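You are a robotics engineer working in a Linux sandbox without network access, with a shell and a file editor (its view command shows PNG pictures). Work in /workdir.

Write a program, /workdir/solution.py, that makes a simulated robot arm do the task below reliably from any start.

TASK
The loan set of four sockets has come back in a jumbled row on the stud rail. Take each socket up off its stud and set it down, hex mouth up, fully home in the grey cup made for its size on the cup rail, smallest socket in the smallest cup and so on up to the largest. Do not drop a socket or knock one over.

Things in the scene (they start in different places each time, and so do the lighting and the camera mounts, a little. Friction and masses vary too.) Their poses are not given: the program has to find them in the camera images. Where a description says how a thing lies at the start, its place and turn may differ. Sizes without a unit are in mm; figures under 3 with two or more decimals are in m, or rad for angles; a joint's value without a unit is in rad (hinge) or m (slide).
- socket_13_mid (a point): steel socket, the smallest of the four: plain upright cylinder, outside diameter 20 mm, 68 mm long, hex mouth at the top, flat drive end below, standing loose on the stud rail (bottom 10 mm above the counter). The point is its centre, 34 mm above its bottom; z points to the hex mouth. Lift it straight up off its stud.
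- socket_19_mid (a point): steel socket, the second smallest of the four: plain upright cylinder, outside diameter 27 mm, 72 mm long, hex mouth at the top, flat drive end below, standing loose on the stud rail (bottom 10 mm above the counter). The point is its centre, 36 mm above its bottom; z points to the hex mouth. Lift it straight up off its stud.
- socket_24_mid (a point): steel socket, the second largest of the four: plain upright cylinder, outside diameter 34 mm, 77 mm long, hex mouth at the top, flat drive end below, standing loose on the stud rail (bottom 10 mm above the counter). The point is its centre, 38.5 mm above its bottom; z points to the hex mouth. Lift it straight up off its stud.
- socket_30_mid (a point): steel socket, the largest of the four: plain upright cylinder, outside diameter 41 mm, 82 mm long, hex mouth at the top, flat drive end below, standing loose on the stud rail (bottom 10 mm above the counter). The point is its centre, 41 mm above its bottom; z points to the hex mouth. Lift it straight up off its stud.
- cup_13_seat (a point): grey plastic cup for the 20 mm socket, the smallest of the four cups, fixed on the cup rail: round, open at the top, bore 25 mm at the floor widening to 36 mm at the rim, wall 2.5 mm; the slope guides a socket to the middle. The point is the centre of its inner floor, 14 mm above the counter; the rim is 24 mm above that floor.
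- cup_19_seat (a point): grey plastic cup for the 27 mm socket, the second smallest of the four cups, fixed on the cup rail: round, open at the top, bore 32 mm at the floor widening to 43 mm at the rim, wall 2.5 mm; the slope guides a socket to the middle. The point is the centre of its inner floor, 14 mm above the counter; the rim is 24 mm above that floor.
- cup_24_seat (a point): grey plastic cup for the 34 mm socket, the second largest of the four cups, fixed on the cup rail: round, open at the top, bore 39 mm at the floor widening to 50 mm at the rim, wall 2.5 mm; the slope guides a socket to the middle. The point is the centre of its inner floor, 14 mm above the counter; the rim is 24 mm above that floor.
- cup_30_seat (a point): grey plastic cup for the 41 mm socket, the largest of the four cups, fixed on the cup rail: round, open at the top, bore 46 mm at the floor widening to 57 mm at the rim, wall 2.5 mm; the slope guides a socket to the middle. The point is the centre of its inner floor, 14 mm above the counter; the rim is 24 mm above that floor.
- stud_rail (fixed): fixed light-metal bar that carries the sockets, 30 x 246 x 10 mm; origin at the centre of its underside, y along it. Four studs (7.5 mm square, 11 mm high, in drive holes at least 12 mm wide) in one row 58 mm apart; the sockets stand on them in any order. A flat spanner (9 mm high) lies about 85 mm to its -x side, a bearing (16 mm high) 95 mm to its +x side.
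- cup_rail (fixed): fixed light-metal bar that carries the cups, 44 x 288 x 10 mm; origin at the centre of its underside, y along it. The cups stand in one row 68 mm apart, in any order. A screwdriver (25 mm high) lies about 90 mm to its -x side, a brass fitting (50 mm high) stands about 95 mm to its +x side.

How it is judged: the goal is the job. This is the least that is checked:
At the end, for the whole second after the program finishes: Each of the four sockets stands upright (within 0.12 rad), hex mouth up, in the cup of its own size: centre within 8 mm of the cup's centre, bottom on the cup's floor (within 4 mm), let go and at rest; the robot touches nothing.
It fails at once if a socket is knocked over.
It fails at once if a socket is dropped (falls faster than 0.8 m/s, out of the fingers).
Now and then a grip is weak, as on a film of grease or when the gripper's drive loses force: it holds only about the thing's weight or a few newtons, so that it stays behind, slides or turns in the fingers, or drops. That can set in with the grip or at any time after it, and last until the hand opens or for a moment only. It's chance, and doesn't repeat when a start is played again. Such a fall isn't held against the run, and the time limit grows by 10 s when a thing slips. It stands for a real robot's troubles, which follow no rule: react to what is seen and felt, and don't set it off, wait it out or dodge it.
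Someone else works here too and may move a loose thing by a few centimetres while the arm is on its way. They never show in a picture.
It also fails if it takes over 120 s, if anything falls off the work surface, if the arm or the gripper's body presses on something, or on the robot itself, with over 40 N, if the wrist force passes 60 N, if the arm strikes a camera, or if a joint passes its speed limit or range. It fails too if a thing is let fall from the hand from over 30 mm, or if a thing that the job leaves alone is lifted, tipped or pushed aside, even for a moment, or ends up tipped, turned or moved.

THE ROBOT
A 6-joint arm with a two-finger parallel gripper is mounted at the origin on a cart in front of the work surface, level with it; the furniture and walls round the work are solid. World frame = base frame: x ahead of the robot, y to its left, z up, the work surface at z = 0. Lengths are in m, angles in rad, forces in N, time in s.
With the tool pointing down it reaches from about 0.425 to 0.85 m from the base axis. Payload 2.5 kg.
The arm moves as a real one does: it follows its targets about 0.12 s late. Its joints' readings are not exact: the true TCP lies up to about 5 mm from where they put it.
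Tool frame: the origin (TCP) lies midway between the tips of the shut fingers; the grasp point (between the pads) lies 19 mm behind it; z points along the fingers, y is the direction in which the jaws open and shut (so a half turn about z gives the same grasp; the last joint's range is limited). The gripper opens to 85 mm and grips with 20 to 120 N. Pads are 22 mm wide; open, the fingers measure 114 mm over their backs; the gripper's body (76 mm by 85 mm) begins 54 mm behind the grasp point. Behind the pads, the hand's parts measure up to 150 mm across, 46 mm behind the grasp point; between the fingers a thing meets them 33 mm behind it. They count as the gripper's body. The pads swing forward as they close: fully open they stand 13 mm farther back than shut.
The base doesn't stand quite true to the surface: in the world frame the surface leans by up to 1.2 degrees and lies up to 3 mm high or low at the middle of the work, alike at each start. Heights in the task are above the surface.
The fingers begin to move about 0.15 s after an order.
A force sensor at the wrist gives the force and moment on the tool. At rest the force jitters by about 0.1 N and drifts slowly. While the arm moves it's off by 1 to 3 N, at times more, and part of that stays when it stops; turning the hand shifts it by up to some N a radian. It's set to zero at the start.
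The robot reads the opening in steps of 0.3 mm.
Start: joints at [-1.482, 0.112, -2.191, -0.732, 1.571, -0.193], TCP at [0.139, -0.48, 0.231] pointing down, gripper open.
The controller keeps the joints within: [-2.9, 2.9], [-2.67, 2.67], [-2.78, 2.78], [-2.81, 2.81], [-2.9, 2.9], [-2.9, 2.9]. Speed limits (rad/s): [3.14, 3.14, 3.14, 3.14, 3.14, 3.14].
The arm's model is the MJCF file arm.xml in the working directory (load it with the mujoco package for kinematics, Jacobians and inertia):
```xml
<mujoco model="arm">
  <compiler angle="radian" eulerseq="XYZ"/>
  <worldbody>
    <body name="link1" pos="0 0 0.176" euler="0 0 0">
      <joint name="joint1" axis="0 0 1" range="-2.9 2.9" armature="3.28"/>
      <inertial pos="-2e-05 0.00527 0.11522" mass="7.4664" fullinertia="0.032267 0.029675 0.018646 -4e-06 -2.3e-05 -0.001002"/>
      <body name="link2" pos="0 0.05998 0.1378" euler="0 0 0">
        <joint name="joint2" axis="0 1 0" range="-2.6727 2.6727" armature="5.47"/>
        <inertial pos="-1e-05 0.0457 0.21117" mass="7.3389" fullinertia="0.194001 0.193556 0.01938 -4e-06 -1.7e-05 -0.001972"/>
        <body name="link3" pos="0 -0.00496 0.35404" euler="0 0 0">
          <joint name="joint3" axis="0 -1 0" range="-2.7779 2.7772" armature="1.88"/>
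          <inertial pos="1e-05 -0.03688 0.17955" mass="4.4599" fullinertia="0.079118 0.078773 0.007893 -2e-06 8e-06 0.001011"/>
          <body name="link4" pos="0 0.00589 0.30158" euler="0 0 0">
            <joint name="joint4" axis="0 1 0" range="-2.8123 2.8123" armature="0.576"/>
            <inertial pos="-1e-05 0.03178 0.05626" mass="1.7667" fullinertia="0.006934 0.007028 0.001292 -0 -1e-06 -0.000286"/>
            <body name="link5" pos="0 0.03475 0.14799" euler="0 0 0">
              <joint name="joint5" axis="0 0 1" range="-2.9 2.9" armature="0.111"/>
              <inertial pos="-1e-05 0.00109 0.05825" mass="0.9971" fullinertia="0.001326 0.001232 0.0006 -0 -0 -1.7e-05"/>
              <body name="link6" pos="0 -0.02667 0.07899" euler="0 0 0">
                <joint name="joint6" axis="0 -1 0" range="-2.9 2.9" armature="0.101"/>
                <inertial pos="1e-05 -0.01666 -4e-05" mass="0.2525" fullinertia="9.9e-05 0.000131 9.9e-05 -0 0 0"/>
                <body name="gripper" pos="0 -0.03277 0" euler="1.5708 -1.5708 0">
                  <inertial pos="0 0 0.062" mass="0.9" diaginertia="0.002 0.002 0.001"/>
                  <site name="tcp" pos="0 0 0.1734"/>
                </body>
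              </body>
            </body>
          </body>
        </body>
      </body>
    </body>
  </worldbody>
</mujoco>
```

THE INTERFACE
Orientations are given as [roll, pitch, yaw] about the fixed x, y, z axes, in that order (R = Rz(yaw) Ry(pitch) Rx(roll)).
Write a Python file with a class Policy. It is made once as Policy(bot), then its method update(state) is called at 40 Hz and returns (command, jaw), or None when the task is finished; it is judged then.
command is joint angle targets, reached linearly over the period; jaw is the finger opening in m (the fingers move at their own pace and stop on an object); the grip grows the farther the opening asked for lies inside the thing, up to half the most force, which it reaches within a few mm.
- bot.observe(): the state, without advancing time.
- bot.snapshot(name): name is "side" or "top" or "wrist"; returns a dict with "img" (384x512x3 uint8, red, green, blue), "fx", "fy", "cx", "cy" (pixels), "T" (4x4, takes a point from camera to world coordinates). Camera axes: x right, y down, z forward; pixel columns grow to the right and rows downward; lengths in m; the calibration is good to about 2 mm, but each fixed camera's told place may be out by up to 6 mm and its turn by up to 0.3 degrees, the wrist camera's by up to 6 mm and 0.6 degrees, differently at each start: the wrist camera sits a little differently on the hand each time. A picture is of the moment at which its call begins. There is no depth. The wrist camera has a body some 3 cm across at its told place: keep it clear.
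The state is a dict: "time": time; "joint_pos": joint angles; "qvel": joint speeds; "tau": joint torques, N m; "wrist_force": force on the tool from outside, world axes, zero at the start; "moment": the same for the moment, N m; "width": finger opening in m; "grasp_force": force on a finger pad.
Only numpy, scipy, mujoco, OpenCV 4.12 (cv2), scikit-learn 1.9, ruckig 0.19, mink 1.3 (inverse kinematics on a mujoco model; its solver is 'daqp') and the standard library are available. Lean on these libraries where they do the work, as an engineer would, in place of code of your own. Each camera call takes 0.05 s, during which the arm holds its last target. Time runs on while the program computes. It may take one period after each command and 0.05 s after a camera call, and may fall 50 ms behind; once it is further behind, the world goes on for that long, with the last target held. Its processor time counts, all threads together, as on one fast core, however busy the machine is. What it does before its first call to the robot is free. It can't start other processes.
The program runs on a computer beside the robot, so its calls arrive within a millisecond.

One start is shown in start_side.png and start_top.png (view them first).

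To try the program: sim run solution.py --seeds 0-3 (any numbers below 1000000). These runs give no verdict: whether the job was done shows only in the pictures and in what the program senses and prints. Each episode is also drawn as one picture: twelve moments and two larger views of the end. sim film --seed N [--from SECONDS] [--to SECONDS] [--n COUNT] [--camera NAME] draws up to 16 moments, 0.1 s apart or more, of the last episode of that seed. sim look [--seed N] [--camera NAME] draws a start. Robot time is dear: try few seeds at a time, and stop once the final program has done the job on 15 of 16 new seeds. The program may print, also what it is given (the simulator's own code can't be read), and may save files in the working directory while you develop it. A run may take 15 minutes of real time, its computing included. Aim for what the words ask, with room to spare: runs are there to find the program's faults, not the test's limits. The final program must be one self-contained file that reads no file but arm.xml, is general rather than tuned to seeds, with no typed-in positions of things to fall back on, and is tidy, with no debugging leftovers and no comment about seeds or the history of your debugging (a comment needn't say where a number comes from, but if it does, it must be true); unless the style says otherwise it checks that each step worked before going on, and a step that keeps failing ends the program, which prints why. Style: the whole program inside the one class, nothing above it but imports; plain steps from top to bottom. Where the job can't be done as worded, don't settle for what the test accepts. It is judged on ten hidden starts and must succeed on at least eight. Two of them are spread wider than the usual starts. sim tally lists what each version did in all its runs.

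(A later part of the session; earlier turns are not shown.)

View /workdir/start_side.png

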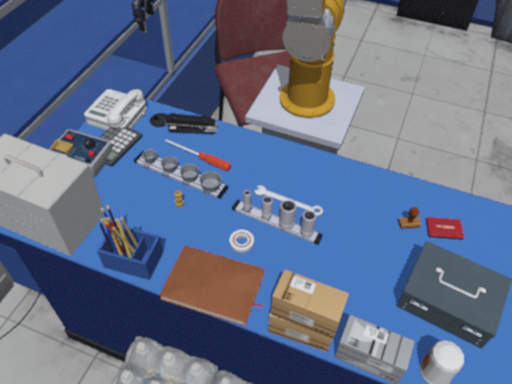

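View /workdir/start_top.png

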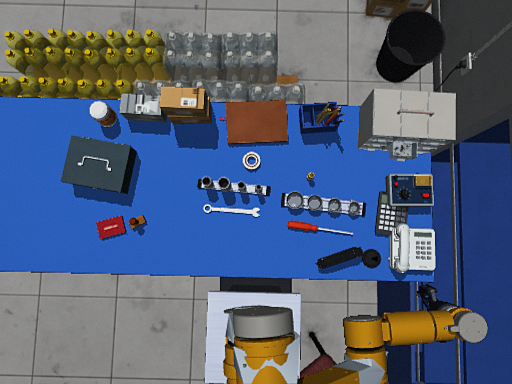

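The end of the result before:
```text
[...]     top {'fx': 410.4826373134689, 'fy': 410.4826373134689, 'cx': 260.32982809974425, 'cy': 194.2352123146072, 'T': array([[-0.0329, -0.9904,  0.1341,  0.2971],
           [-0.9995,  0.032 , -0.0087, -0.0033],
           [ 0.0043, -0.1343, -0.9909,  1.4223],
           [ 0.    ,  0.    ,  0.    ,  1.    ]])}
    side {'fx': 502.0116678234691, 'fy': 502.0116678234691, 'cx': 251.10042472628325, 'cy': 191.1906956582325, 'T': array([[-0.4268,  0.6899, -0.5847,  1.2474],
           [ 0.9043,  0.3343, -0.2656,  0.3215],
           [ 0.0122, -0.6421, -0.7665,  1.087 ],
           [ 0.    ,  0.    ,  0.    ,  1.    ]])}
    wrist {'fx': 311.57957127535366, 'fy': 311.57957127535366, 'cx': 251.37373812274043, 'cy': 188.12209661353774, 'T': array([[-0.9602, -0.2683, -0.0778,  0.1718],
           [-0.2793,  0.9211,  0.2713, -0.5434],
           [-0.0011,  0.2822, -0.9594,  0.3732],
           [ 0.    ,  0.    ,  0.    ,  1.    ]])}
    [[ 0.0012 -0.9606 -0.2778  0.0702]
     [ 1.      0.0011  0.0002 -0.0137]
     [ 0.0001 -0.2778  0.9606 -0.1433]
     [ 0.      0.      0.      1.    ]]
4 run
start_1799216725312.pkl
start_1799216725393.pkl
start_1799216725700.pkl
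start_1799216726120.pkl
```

```bash
cd /workdir; python -c "
import cv2,numpy as np,pickle,glob
o=[]
for f in sorted(glob.glob('d/start_*')):
    d=pickle.load(open(f,'rb'))
    o.append(cv2.resize(d['top']['img'][110:270,130:390,::-1],None,fx=3,fy=3,interpolation=cv2.INTER_CUBIC))
cv2.imwrite('m.png',np.vstack([np.hstack(o[:2]),np.hstack(o[2:])]))
"
```

View /workdir/m.png

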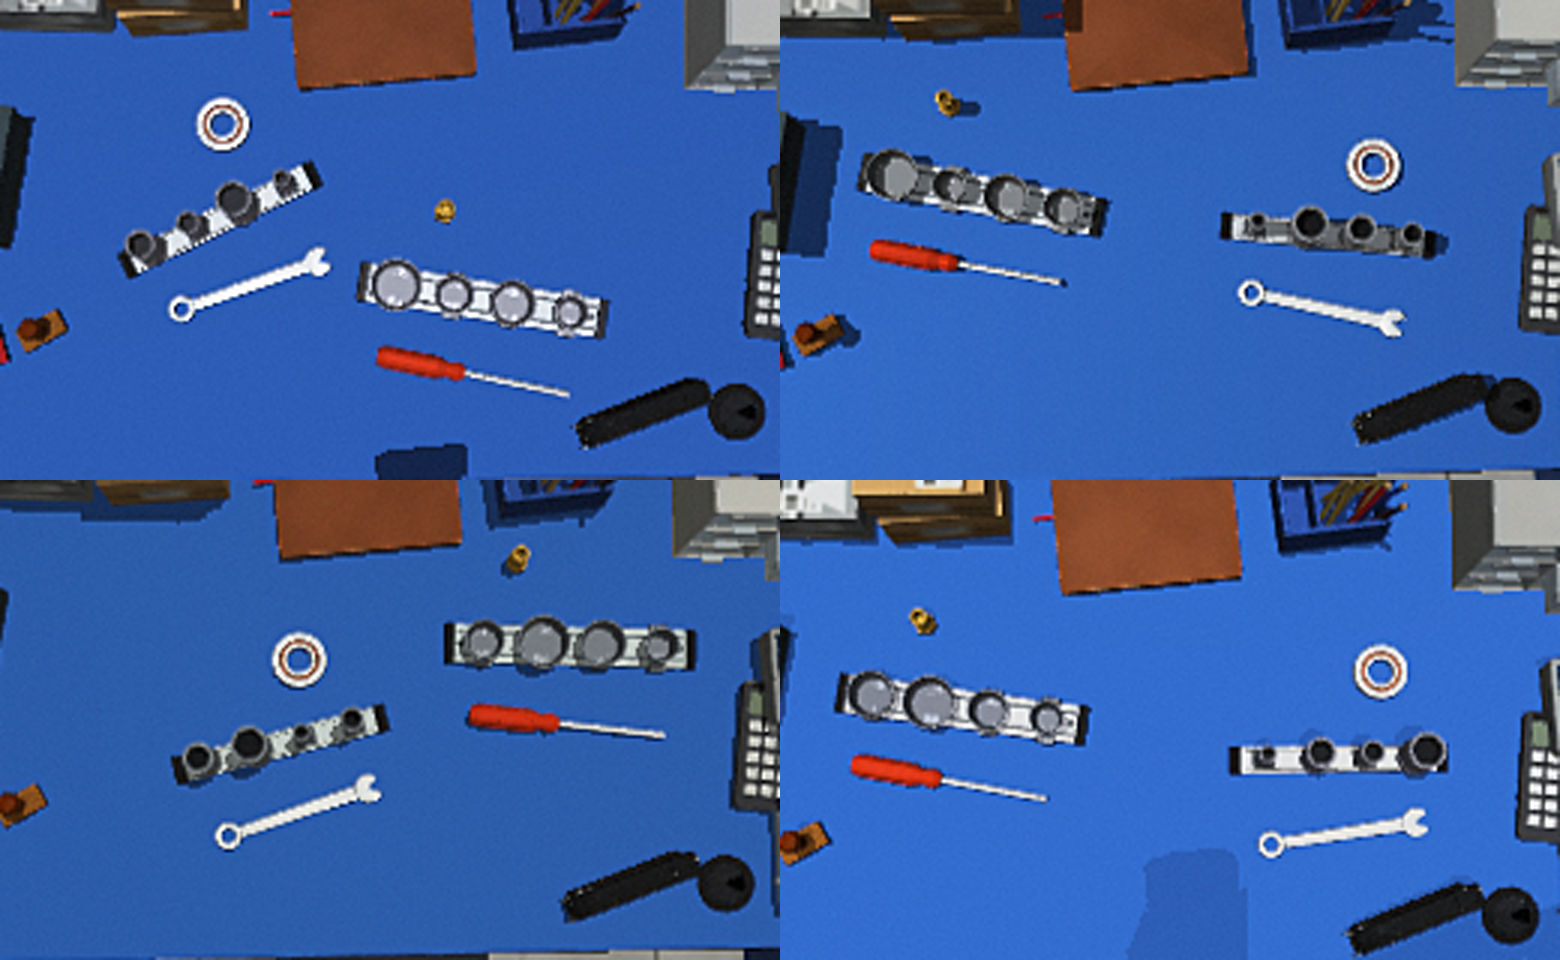

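```bash
cd /workdir; cat > base.py <<'E'
import numpy as np, cv2, mujoco, mink, ruckig, pickle, time
class Base:
    DT=0.025
    def __init__(self,bot):
        self.bot=bot
        self.model=mujoco.MjModel.from_xml_path('arm.xml'); self.data=mujoco.MjData(self.model)
        self.config=mink.Configuration(self.model)
        self.task=mink.FrameTask('tcp','site',1.0,0.5)
        self.state=bot.observe(); self.q=np.array(self.state['joint_pos']); self.config.update(self.q)
        T=self.fk(self.q); self.pose=np.r_[T[:3,3],np.arctan2(T[1,0],T[0,0])]
        self.jaw=0.085; self.steps=self.job(); self.log=[]; self.tr=[]
    def update(self,state):
        self.state=state
        self.tr.append(np.r_[state['time'],self.pose,self.fk(state['joint_pos'])[:3,3],state['wrist_force'],state['moment'],state['width'],state['grasp_force']])
        try: next(self.steps)
        except StopIteration:
            pickle.dump((self.log,np.array(self.tr)),open('d/run_%d.pkl'%(time.time()*1000),'wb')); return None
        return self.q.copy(),self.jaw
    def fk(self,q):
        self.data.qpos[:]=q; mujoco.mj_kinematics(self.model,self.data)
        T=np.eye(4);T[:3,:3]=self.data.site_xmat[0].reshape(3,3);T[:3,3]=self.data.site_xpos[0]; return T
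    def command(self,pose):
        self.pose=np.array(pose,float)
        R=mink.SO3.from_rpy_radians(np.pi,0,pose[3])
        self.task.set_target(mink.SE3.from_rotation_and_translation(R,self.pose[:3]))
        for _ in range(3):
            self.config.integrate_inplace(mink.solve_ik(self.config,[self.task],1.0,'daqp',damping=1e-6),1.0)
        self.q=self.config.q.copy()
    def move(self,goal,v=0.45,a=1.5):
        pol=lambda p:[np.hypot(p[0],p[1]),np.arctan2(p[1],p[0]),p[2],p[3]]
        i=ruckig.InputParameter(4); i.current_position=pol(self.pose); i.target_position=pol(goal)
        s=np.array([1,1.6,1,4]); i.max_velocity=v*s; i.max_acceleration=a*s; i.max_jerk=8*a*s
        t=ruckig.Trajectory(4); ruckig.Ruckig(4).calculate(i,t)
        for u in np.arange(self.DT,t.duration+self.DT,self.DT):
            r,th,z,y=t.at_time(min(u,t.duration))[0]
            self.command([r*np.cos(th),r*np.sin(th),z,y]); yield
    def wait(self,s):
        for _ in range(round(s/self.DT)): yield
    def snap(self,tag,cam='wrist'):
        st=self.bot.observe(); c=self.bot.snapshot(cam); c['tool']=self.fk(st['joint_pos']); c['tag']=tag; c['st']=st; self.log.append(c); return c
    @staticmethod
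    def project(c,P):
        p=(P-c['T'][:3,3])@c['T'][:3,:3]
        return np.stack([c['fx']*p[...,0]/p[...,2]+c['cx'],c['fy']*p[...,1]/p[...,2]+c['cy']],-1)
    def rails(self,c):
        step=0.003
        X,Y=np.meshgrid(np.arange(0.25,0.95,step),np.arange(-0.65,0.65,step),indexing='ij')
        uv=self.project(c,np.stack([X,Y,0*X+0.015],-1)).astype(np.float32)
        im=cv2.remap(c['img'],uv,None,cv2.INTER_LINEAR).astype(np.float32)
        thing=np.clip((0.4-(im[...,2]-im[...,0])/(im[...,2]+im[...,0]+10))/0.25,0,1)
        g=np.arange(-60,61)*step; gx,gy=np.meshgrid(g,g,indexing='ij')
        out=[]
        for w,l in((0.044,0.288),(0.030,0.246)):
            best=(-1,)
            for a in np.radians(np.arange(-60,61,3)):
                u=abs(gx*np.cos(a)+gy*np.sin(a)); v=abs(-gx*np.sin(a)+gy*np.cos(a))
                ins=(u<w/2)&(v<l/2); side=(u>w/2+0.006)&(u<w/2+0.024)&(v<l/2); end=(u<w/2)&(v>l/2+0.002)&(v<l/2+0.015)
                k=ins/ins.sum()-0.7*side/side.sum()-0.3*end/end.sum()
                s=cv2.filter2D(thing,-1,k.astype(np.float32))
                for o in out: s[np.hypot(X-o[1],Y-o[2])<0.1]=-1
                j=np.unravel_index(s.argmax(),s.shape)
                if s[j]>best[0]: best=(s[j],X[j],Y[j],a)
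            out.append(best)
        return out
E
python - <<'E'
from base import *
import glob
b=Base.__new__(Base)
for f in sorted(glob.glob('d/start_*')):
    t=time.time();print(np.round(b.rails(pickle.load(open(f,'rb'))['top']),3).tolist(),time.time()-t)
E
(cat base.py; cat <<'E'
class Policy(Base):
    def job(self):
        cup,stud=self.rails(self.snap('top','top')); print(cup,stud)
        self.snap('side','side')
        for name,r,z in(('stud',stud,0.17),('cup',cup,0.15)):
            _,x,y,a=r; e=np.array([-np.sin(a),np.cos(a)])
            for s,yaw,zz in((0,-np.pi/2,0.2),(0,0,0.2),(0,np.pi/2,0.2),(-0.06,np.pi/2,0.13),(-0.06,0,0.13),(0.06,0,0.13),(0.06,-np.pi/2,0.13),(-0.03,-np.pi/2,0.13)):
                yield from self.move([x+s*e[0],y+s*e[1],zz,a+yaw]); yield from self.wait(0.4); self.snap(name)
            yield from self.move([*self.pose[:2],0.2,self.pose[3]])
E
) > p1.py; sim run p1.py --seeds 1-2; ls d pics
```

```text
[[0.981, 0.409, -0.11, -0.157], [0.912, 0.508, 0.196, 0.419]] 0.7055797576904297
[[0.966, 0.547, 0.22, -0.209], [0.937, 0.487, -0.188, -0.105]] 0.7159719467163086
[[0.972, 0.55, -0.218, -0.052], [0.956, 0.442, 0.118, 0.209]] 0.7368721961975098
[[0.974, 0.526, 0.226, -0.157], [0.972, 0.454, -0.206, 0.0]] 0.6180145740509033
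seed 1: ran (28.62 s, 0.54 s of it while the program computed)
  peaks (forces smoothed over 0.04 s; joint_speed as a share of its limit): {'wrist_N': 2.08, 'joint_speed': 0.57}
  printed:
    (np.float32(0.97209626), np.float64(0.5500000000000003), np.float64(-0.21799999999999964), np.float64(-0.05235987755982989)) (np.float32(0.95566386), np.float64(0.44200000000000017), np.float64(0.11800000000000066), np.float64(0.20943951023931956))
seed 2: ran (27.62 s, 0.35 s of it while the program computed)
  peaks (forces smoothed over 0.04 s; joint_speed as a share of its limit): {'wrist_N': 1.9, 'joint_speed': 0.57}
  printed:
    (np.float32(0.96616036), np.float64(0.5470000000000003), np.float64(0.22000000000000075), np.float64(-0.20943951023931956)) (np.float32(0.936703), np.float64(0.4870000000000002), np.float64(-0.1879999999999996), np.float64(-0.10471975511965978))
seed 1 drawn, picture: /workdir/pics/film_6_1.png
seed 2 drawn, picture: /workdir/pics/film_6_2.png
2 run
d:
run_1799216851882.pkl
run_1799216853112.pkl
start_1799216725312.pkl
start_1799216725393.pkl
start_1799216725700.pkl
start_1799216726120.pkl

pics:
film_6_1.png
film_6_2.png
look_1.png
look_2.png
look_3.png
look_4.png
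look_5.png
look_6.png
look_7.png
look_8.png
```

```bash
cd /workdir; cat > mont.py <<'E'
import cv2,numpy as np,pickle,sys
def mont(ims,n,out='m.png'):
    ims=list(ims)
    while len(ims)%n: ims.append(ims[0]*0)
    cv2.imwrite(out,np.vstack([np.hstack(ims[i:i+n]) for i in range(0,len(ims),n)])[...,::-1])
E
python -c "
from mont import *
import glob
for k,f in enumerate(sorted(glob.glob('d/run_*'))):
    L,tr=pickle.load(open(f,'rb')); mont([c['img'] for c in L[2:]],4,f'm{k}.png')
"
```

View /workdir/m0.png

View /workdir/m1.png

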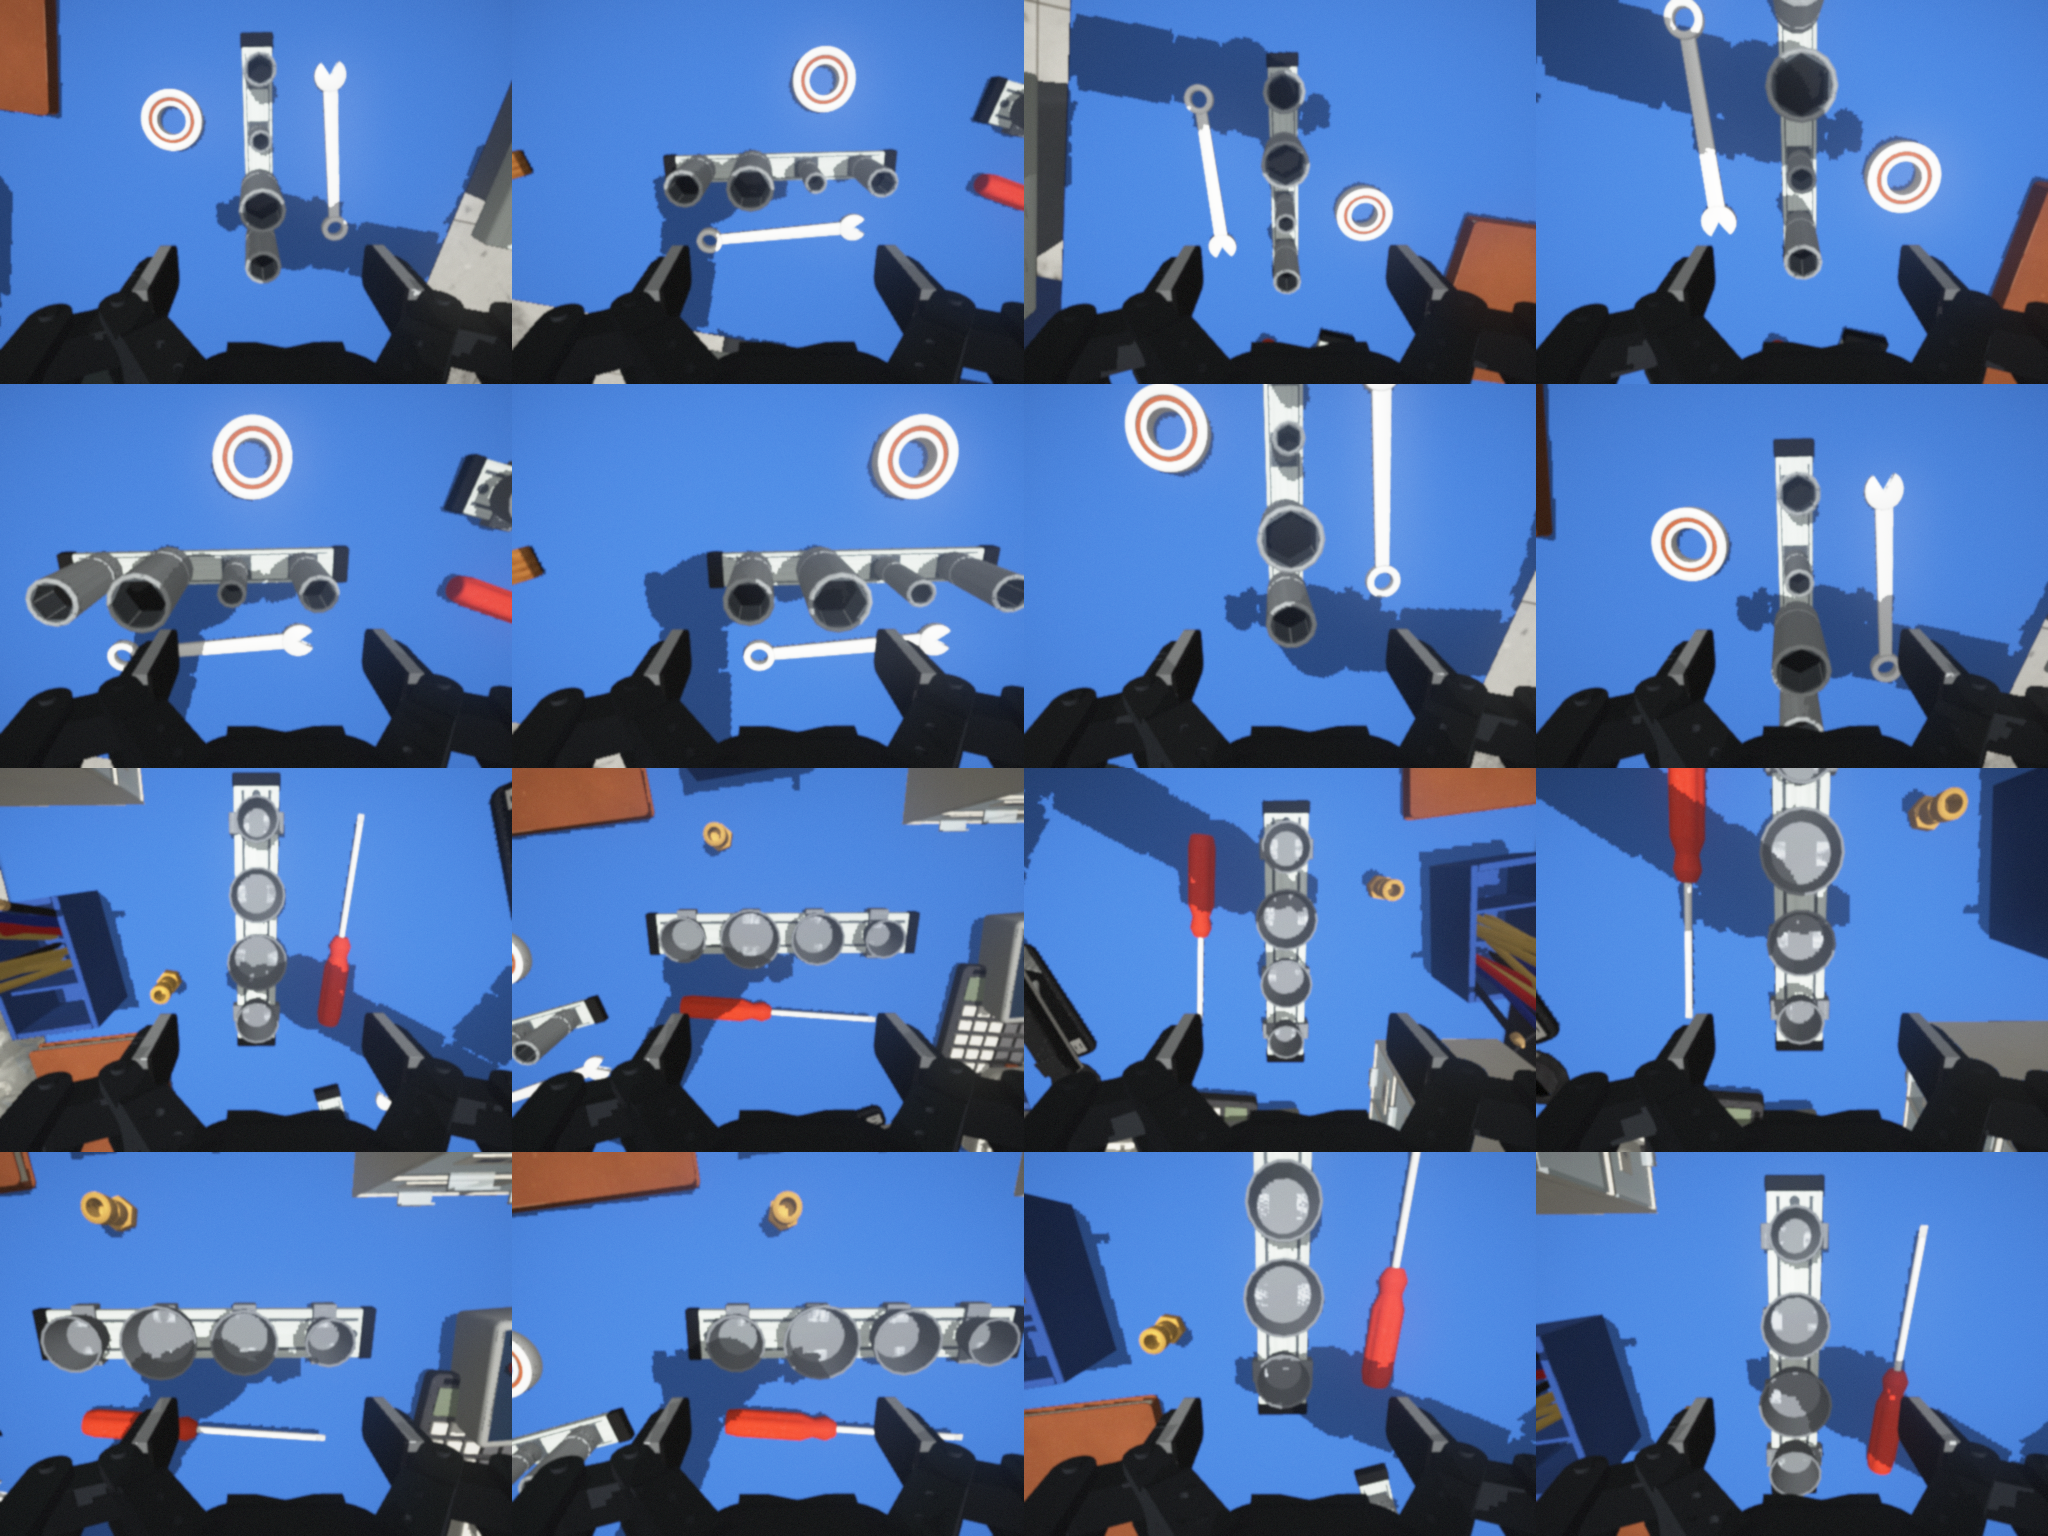

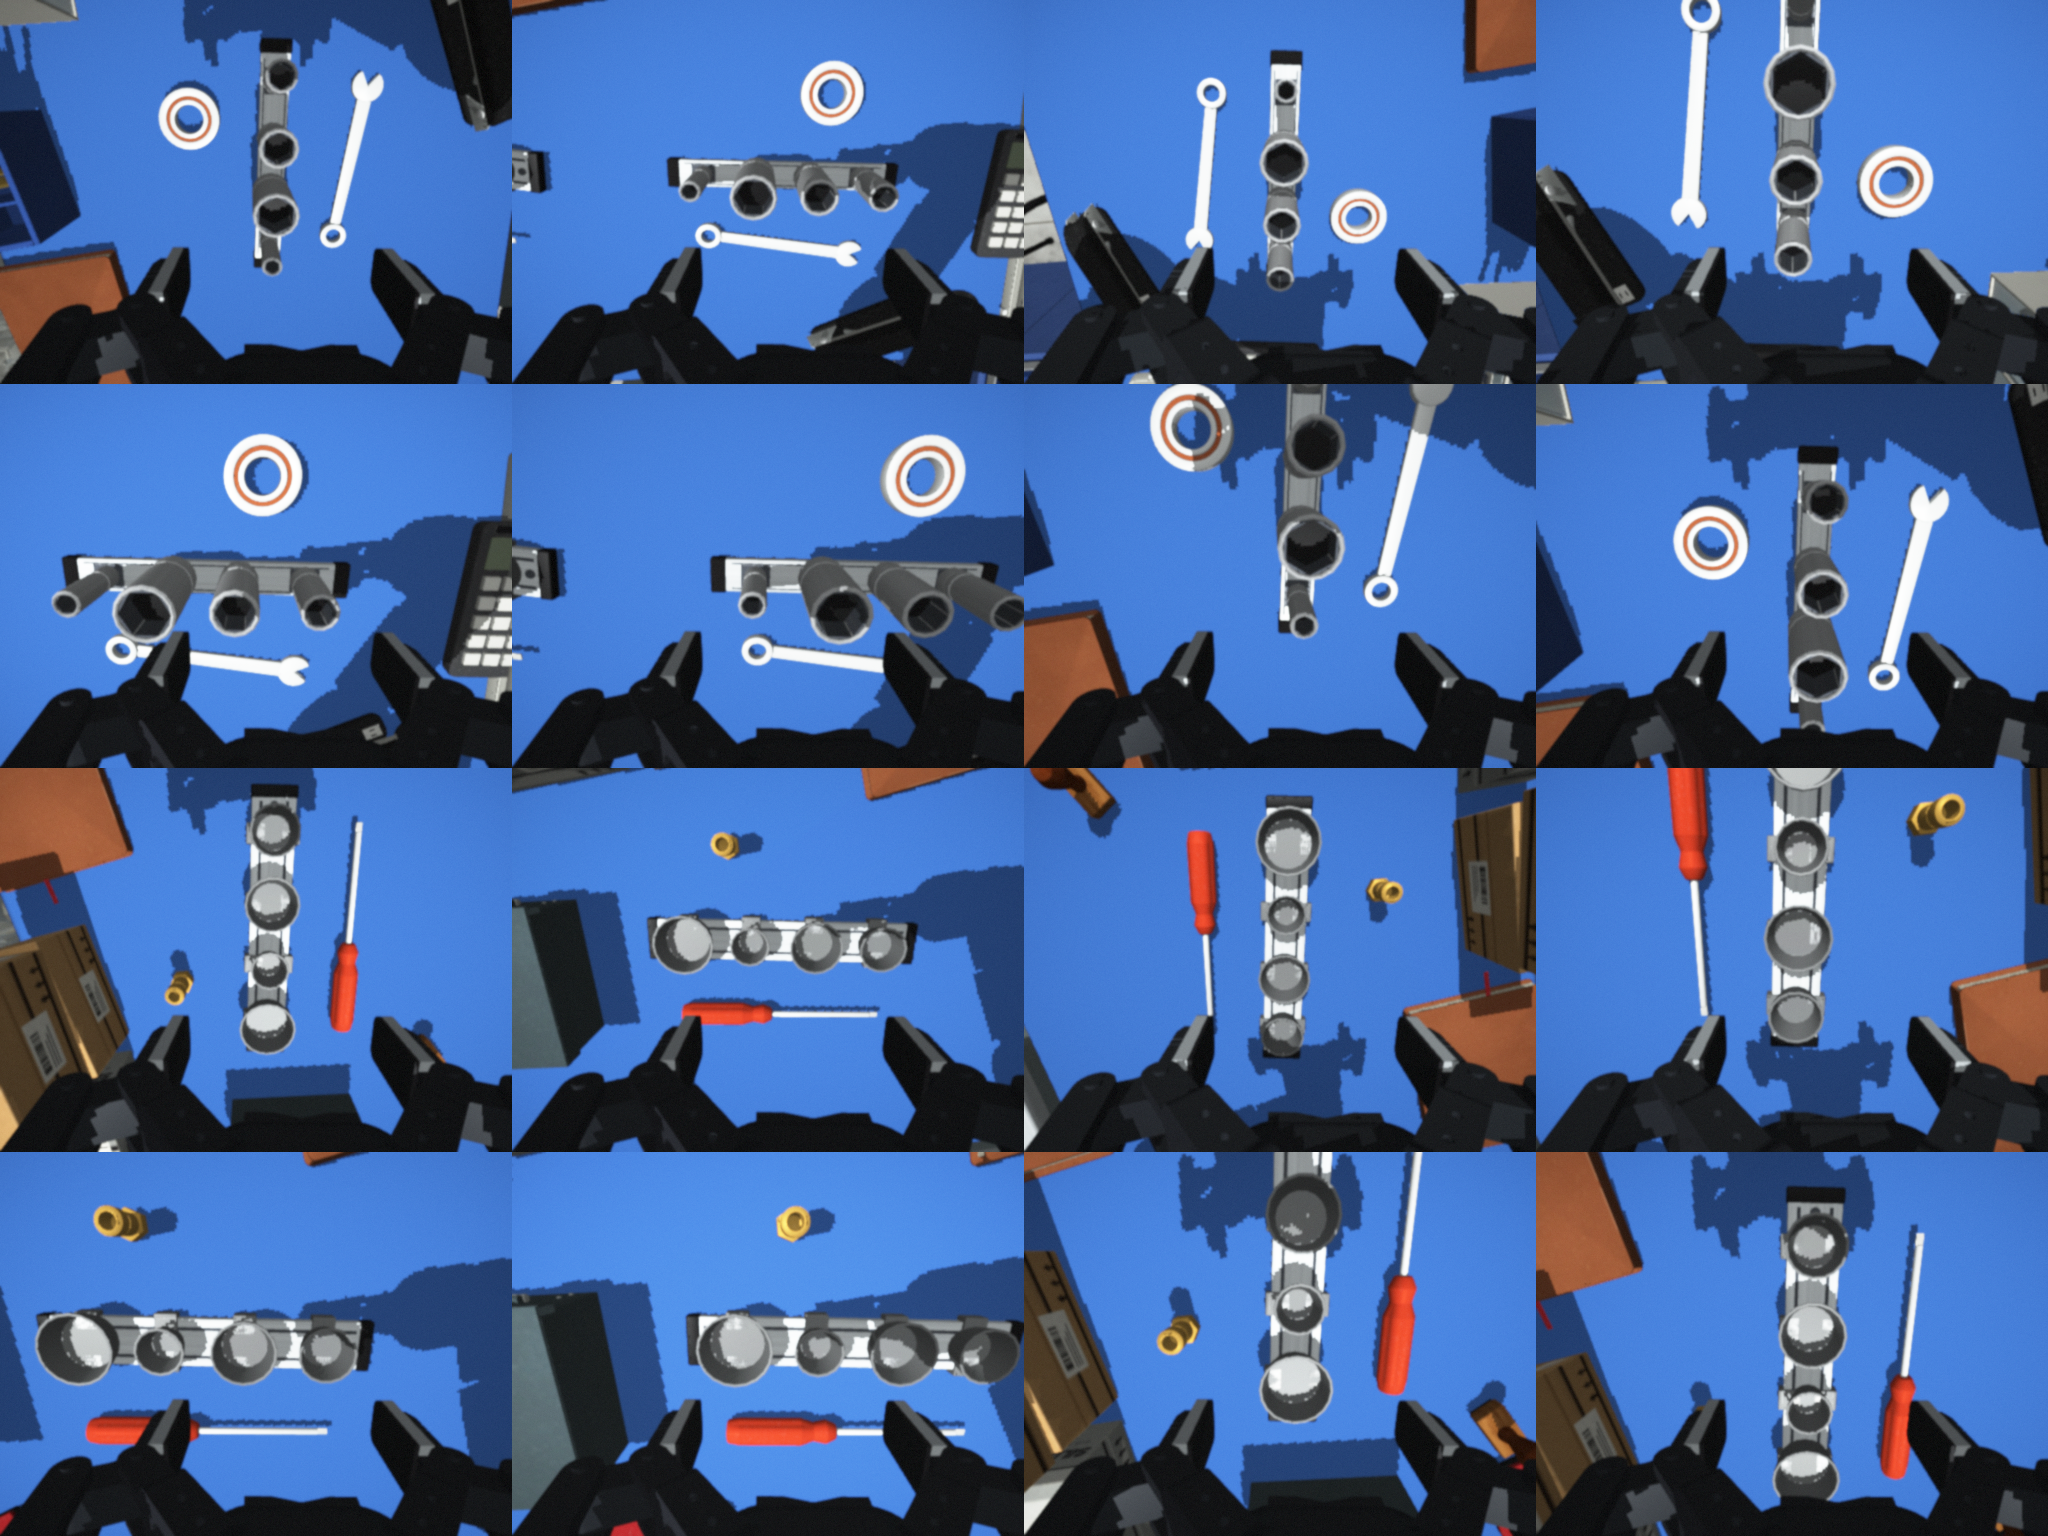

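```bash
cd /workdir; python -c "
from mont import *
import glob
o=[]
for k,f in enumerate(sorted(glob.glob('d/run_*'))):
    L,tr=pickle.load(open(f,'rb'))
    for i in (6,14): o.append(cv2.resize(L[i]['img'][130:270,10:390],None,fx=4,fy=4,interpolation=cv2.INTER_CUBIC)[80:480])
    print(np.abs(tr[:,1:4]-tr[:,5:8]).max(0))
    for c in L[2:]:
        j=np.searchsorted(tr[:,0],c['st']['time'])-1
        print(np.round((c['tool'][:3,3]-tr[j,1:4])*1000,2), np.round(c['st']['wrist_force'],2), np.round((np.linalg.inv(c['tool'])@c['T'])[:3,3]*1000,2))
mont(o,1)
"
```

View /workdir/m.png

```text
[0.0354222  0.04793255 0.02938084]
[ 0.25 -0.44  0.32] [ 0.11 -0.01 -0.06] [  70.21  -13.74 -143.3 ]
[ 0.11 -0.01  0.3 ] [0.88 4.5  0.16] [  70.19  -13.71 -143.26]
[-0.1   0.06 -0.04] [-3.33  5.28  0.04] [  70.19  -13.72 -143.33]
[0.18 0.39 0.12] [-3.48  5.48 -0.  ] [  70.19  -13.73 -143.3 ]
[ 0.02  0.05 -0.01] [0.7  4.49 0.14] [  70.21  -13.72 -143.32]
[ 0.23 -0.41  0.12] [1.04 4.44 0.14] [  70.18  -13.72 -143.25]
[-0.02 -0.03 -0.01] [-0.18  0.04  0.16] [  70.22  -13.76 -143.32]
[-0.1   0.39 -0.08] [-0.21  0.14 -0.13] [  70.2   -13.73 -143.3 ]
[-0.29  0.46 -1.12] [-0.98 -0.42 -0.04] [  70.22  -13.72 -143.29]
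[-0.05  0.32 -0.24] [ 1.14  3.69 -0.14] [  70.2   -13.73 -143.33]
[0.02 0.02 0.07] [-2.99  5.75 -0.24] [  70.17  -13.74 -143.31]
[ 0.44 -0.31  1.01] [-3.16  5.41 -0.09] [  70.2   -13.74 -143.29]
[ 0.14 -0.02  0.09] [1.19 3.71 0.1 ] [  70.21  -13.73 -143.31]
[-0.03 -0.45 -0.08] [1.31 3.51 0.05] [  70.2   -13.72 -143.3 ]
[ 0.03 -0.03  0.04] [-0.85 -0.28  0.06] [  70.2   -13.74 -143.32]
[0.14 0.55 0.08] [-1.01 -0.44  0.2 ] [  70.24  -13.73 -143.34]
[0.03857886 0.0482649  0.02997738]
[-0.27 -0.38  0.03] [-0.36 -0.47  0.14] [  70.21  -13.74 -143.34]
[-0.02 -0.04  0.03] [-0.07  0.97  0.05] [  70.18  -13.73 -143.26]
[0.09 0.06 0.08] [-1.83  1.12  0.31] [  70.19  -13.72 -143.31]
[0.51 0.29 0.14] [-2.    1.42 -0.06] [  70.18  -13.71 -143.34]
[ 0.12 -0.    0.05] [-0.05  1.08 -0.1 ] [  70.2   -13.71 -143.28]
[ 0.01 -0.6   0.17] [-0.12  0.96  0.12] [  70.2   -13.7  -143.32]
[ 0.07 -0.08  0.11] [-0.38 -0.47 -0.08] [  70.2  -13.7 -143.3]
[0.15 0.5  0.06] [-0.42 -0.46  0.11] [  70.19  -13.72 -143.3 ]
[ 0.08 -0.79 -0.45] [-0.45 -0.42  0.2 ] [  70.19  -13.73 -143.3 ]
[-0.05 -0.11 -0.32] [-0.06  0.95 -0.15] [  70.19  -13.74 -143.29]
[0.03 0.09 0.08] [-1.73  1.37 -0.12] [  70.2   -13.71 -143.31]
[0.46 0.54 0.97] [-1.58  1.5   0.05] [  70.2   -13.72 -143.31]
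[-0.04  0.06  0.03] [-0.11  1.1   0.12] [  70.19  -13.73 -143.3 ]
[-0.08 -0.69 -0.58] [-0.21  0.84  0.13] [  70.24  -13.67 -143.33]
[-0.08 -0.08 -0.36] [-0.38 -0.91  0.03] [  70.17  -13.7  -143.31]
[0.14 0.51 0.31] [-0.61 -0.48  0.27] [  70.2   -13.71 -143.3 ]
```

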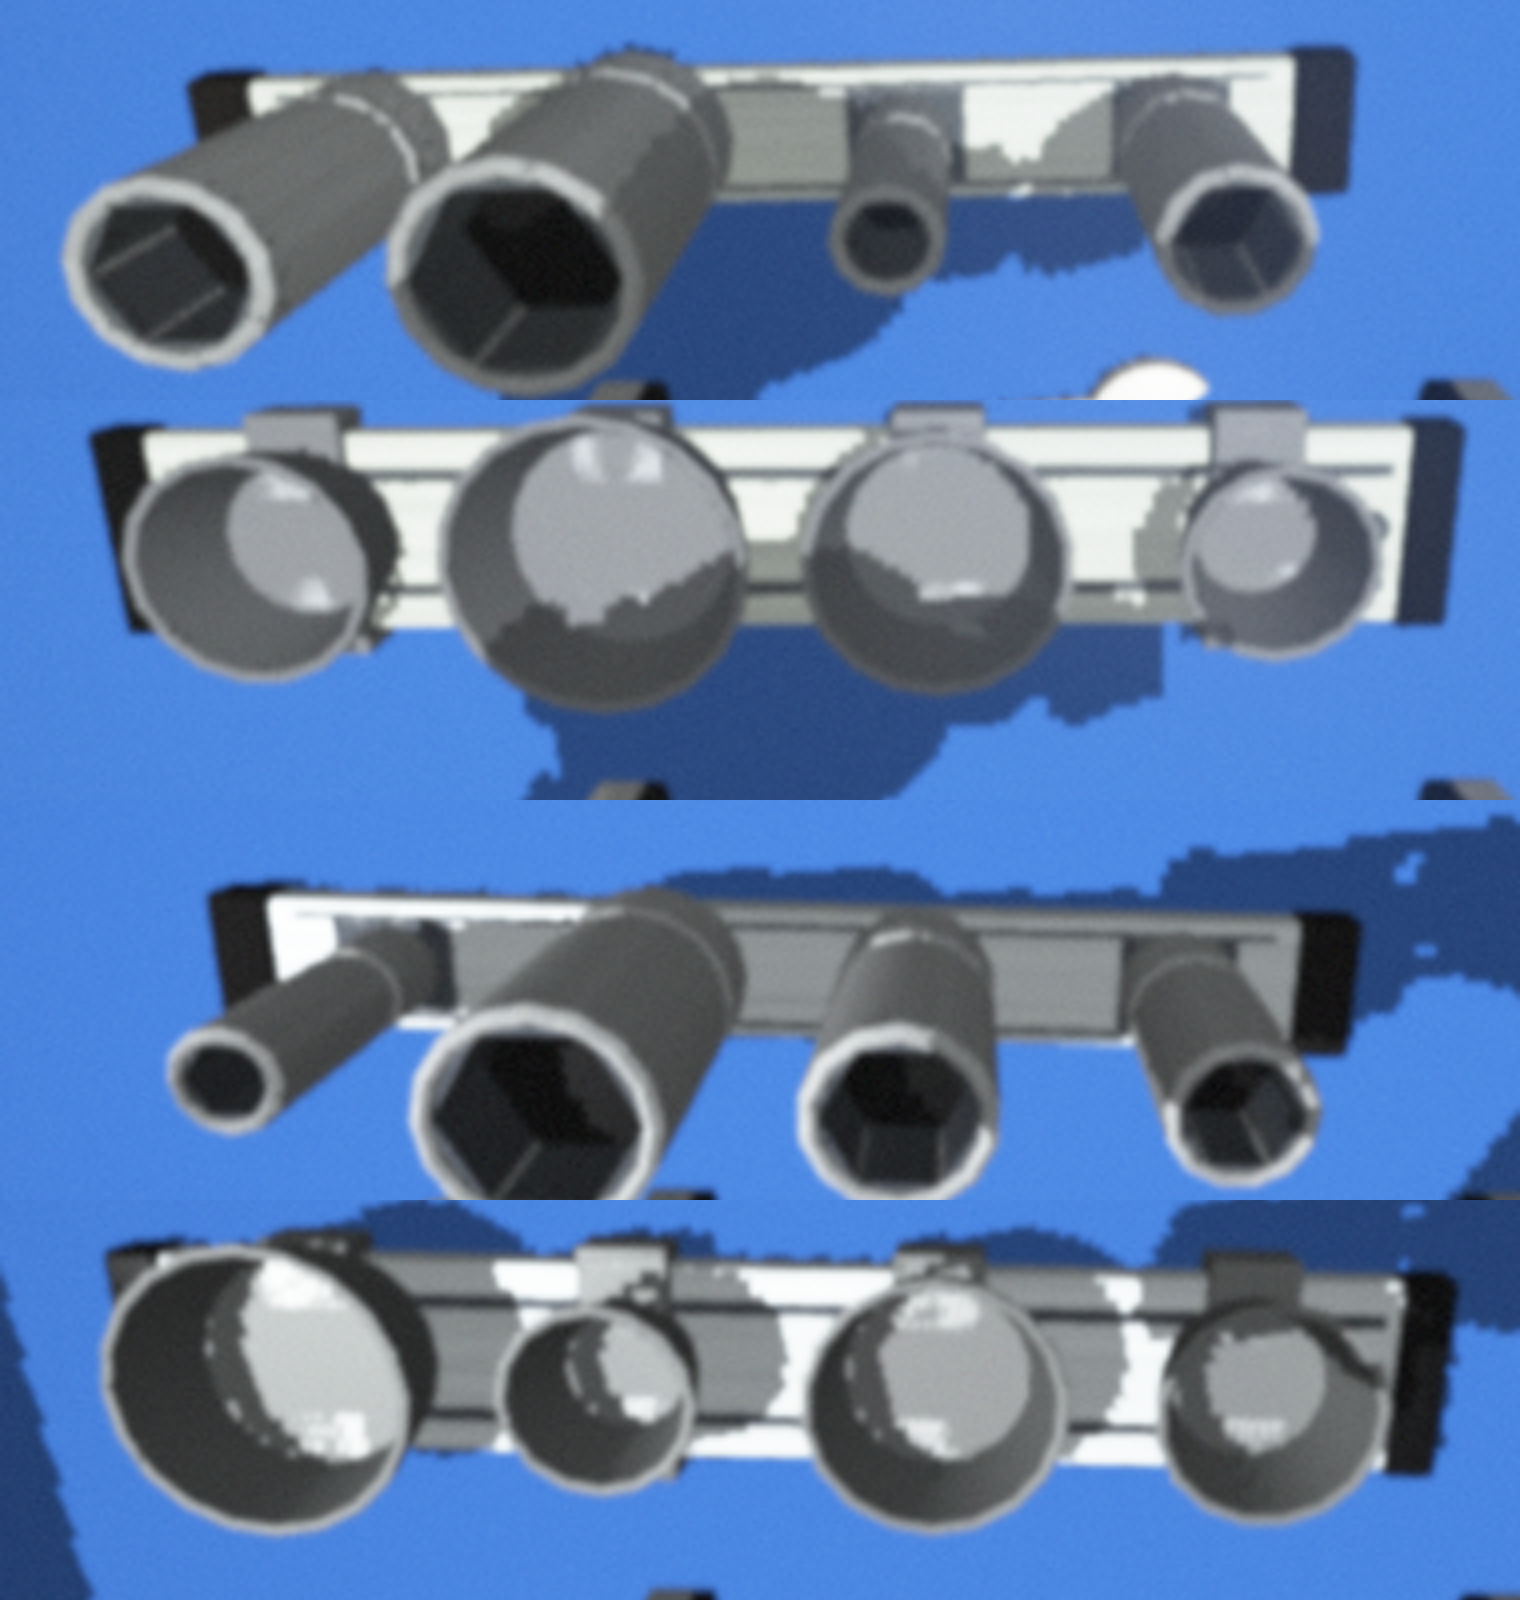

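```bash
cd /workdir; cat > vis.py <<'E'
from base import *
from mont import mont
import glob, itertools
from scipy.optimize import least_squares
from scipy.spatial.transform import Rotation
np.set_printoptions(precision=2,suppress=True,linewidth=170)
D=np.array([20,27,34,41])*1e-3; Ls=np.array([68,72,77,82])*1e-3
project=Base.project
def ring(c,centre,radius,wall,reach,step=0.0005):
    n=int(round(reach/step)); m=n+int(radius/step)+4
    g=np.arange(-m,m+1)*step; X,Y=np.meshgrid(g,g,indexing='ij')
    uv=project(c,np.stack([X,Y,0*X],-1)+centre).astype(np.float32)
    im=np.log(cv2.remap(c['img'],uv,None,cv2.INTER_CUBIC,borderMode=cv2.BORDER_REPLICATE).astype(np.float32)+15)
    im=cv2.GaussianBlur(im,(0,0),0.0004/step)
    red=im[...,0]; blue=im[...,2]-red
    k=0.001/step/8
    gr=[cv2.Sobel(red,-1,0,1,scale=k),cv2.Sobel(red,-1,1,0,scale=k)]; gb=[cv2.Sobel(blue,-1,0,1,scale=k),cv2.Sobel(blue,-1,1,0,scale=k)]
    S=np.zeros((2*n+1,2*n+1),np.float32); A=np.linspace(0,2*np.pi,48,endpoint=False)
    for a in A:
        u,v=np.cos(a),np.sin(a)
        def at(g,r):
            p=[cv2.getRectSubPix(x,S.shape,(m+v*r/step,m+u*r/step)) for x in g]
            return p[0]*u+p[1]*v, p[1]*u-p[0]*v
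        ri,ti=at(gr,radius-wall); ro,to=at(gr,radius); bo,tb=at(gb,radius)
        sat=lambda x:x/(abs(x)+0.1)
        S+=sat(ri)-0.5*sat(abs(ti))+sat(np.maximum(abs(ro),1.5*bo))-0.5*sat(abs(to))
    S/=2*len(A)
    i,j=np.unravel_index(S[1:-1,1:-1].argmax(),(2*n-1,2*n-1)); i+=1;j+=1
    sub=lambda a,b,c:np.clip(0.5*(a-c)/min(a-2*b+c,-1e-6),-1,1)
    return centre+np.array([i-n+sub(*S[i-1:i+2,j]),j-n+sub(*S[i,j-1:j+2]),0])*step,S[i,j]
if __name__=='__main__':
  for kk,f in enumerate(sorted(glob.glob('d/run_*'))[:2]):
    L,tr=pickle.load(open(f,'rb')); cup,stud=Base.__new__(Base).rails(L[0])
    obs=[];ims=[]
    for name,r,pitch,R,Z,wall in(('stud',stud,.058,D/2,Ls+.01,.0028),('cup',cup,.068,D/2+.0105,np.full(4,.038),.0025)):
        _,x,y,a=r; e=np.array([-np.sin(a),np.cos(a)]); slots=[np.array([x,y])+e*pitch*s for s in(-1.5,-.5,.5,1.5)]
        V=[c for c in L if c['tag']==name]
        for c in V[:3]:
            t=time.time()
            M=np.array([[ring(c,np.r_[s,Z[k]],R[k],wall,.02,.001)[1] for k in range(4)] for s in slots]); print(name,M.tolist().__len__(),M.ravel(),time.time()-t)
        order=M.argmax(1)
        for vi,c in enumerate(V):
            im=c['img'].copy()
            for s,k in zip(slots,order):
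                uv=project(c,np.r_[s,Z[k]])
                if not(25<uv[1]<300 and 30<uv[0]<480): continue
                p,sc=ring(c,np.r_[s,Z[k]],R[k],wall,.02)
                obs.append((c,k+4*(name=='cup'),project(c,p),p,sc,vi))
                A=np.linspace(0,6.28,16); 
                for q in project(c,p+R[k]*np.c_[np.cos(A),np.sin(A),0*A]): cv2.circle(im,tuple(np.round(q).astype(int)),1,(255,0,0),-1)
            ims.append(im)
    mont(ims,4,f'm{kk}.png')
    for sel in (range(8),(0,1,2),(0,2),(3,4,5,6)):
        O=[o for o in obs if o[5] in sel]
        P0=np.array([np.mean([o[3] for o in obs if o[1]==k],0) for k in range(8)])
        def res(x,raw=False):
            dT=np.eye(4);dT[:3,:3]=Rotation.from_rotvec(x[3:6]).as_matrix();dT[:3,3]=x[:3]
            P=P0+x[6:].reshape(8,3)
            r=np.array([project(dict(o[0],T=o[0]['T']@dT),P[o[1]])-o[2] for o in O])
            if raw: return r
            return np.r_[r.ravel()/.5,x[:3]/.003,x[3:6]/.006,x[6:]/.01]
        s=least_squares(res,np.zeros(30),loss='soft_l1'); r=res(s.x,True)
        print(sel,'cam',s.x[:3]*1e3,np.degrees(s.x[3:6]),'rms',r.std(),abs(r).max())
        print(((P0+s.x[6:].reshape(8,3))*1e3-np.c_[np.zeros((8,2)),np.r_[Ls+.01,[.038]*4]*1e3]).T)
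        if len(sel)==8: print(np.array([o[4] for o in O])); print(np.linalg.norm(r,axis=1))
E
python vis.py
```

```text
stud 4 [0.44 0.57 0.23 0.24 0.52 0.32 0.18 0.17 0.24 0.35 0.5  0.52 0.33 0.52 0.54 0.16] 0.10386085510253906
stud 4 [0.42 0.63 0.15 0.16 0.6  0.25 0.21 0.16 0.26 0.34 0.48 0.53 0.43 0.5  0.56 0.18] 0.1165006160736084
stud 4 [0.48 0.63 0.16 0.12 0.5  0.31 0.17 0.17 0.23 0.28 0.5  0.53 0.28 0.52 0.52 0.19] 0.09977960586547852
cup 4 [0.39 0.28 0.19 0.12 0.21 0.26 0.52 0.19 0.15 0.14 0.2  0.44 0.22 0.32 0.23 0.17] 0.09065127372741699
cup 4 [0.36 0.24 0.19 0.15 0.18 0.27 0.39 0.23 0.19 0.15 0.23 0.46 0.21 0.32 0.14 0.13] 0.09320902824401855
cup 4 [0.37 0.28 0.17 0.18 0.2  0.26 0.41 0.2  0.16 0.19 0.26 0.49 0.23 0.44 0.19 0.12] 0.08172035217285156
numpy/_core/fromnumeric.py:3860: RuntimeWarning: Mean of empty slice.
  return _methods._mean(a, axis=axis, dtype=dtype,
numpy/_core/_methods.py:144: RuntimeWarning: invalid value encountered in scalar divide
  ret = ret.dtype.type(ret / rcount)
Traceback (most recent call last):
  File "/workdir/vis.py", line 55, in <module>
    P0=np.array([np.mean([o[3] for o in obs if o[1]==k],0) for k in range(8)])
ValueError: setting an array element with a sequence. The requested array has an inhomogeneous shape after 1 dimensions. The detected shape was (8,) + inhomogeneous part.
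```

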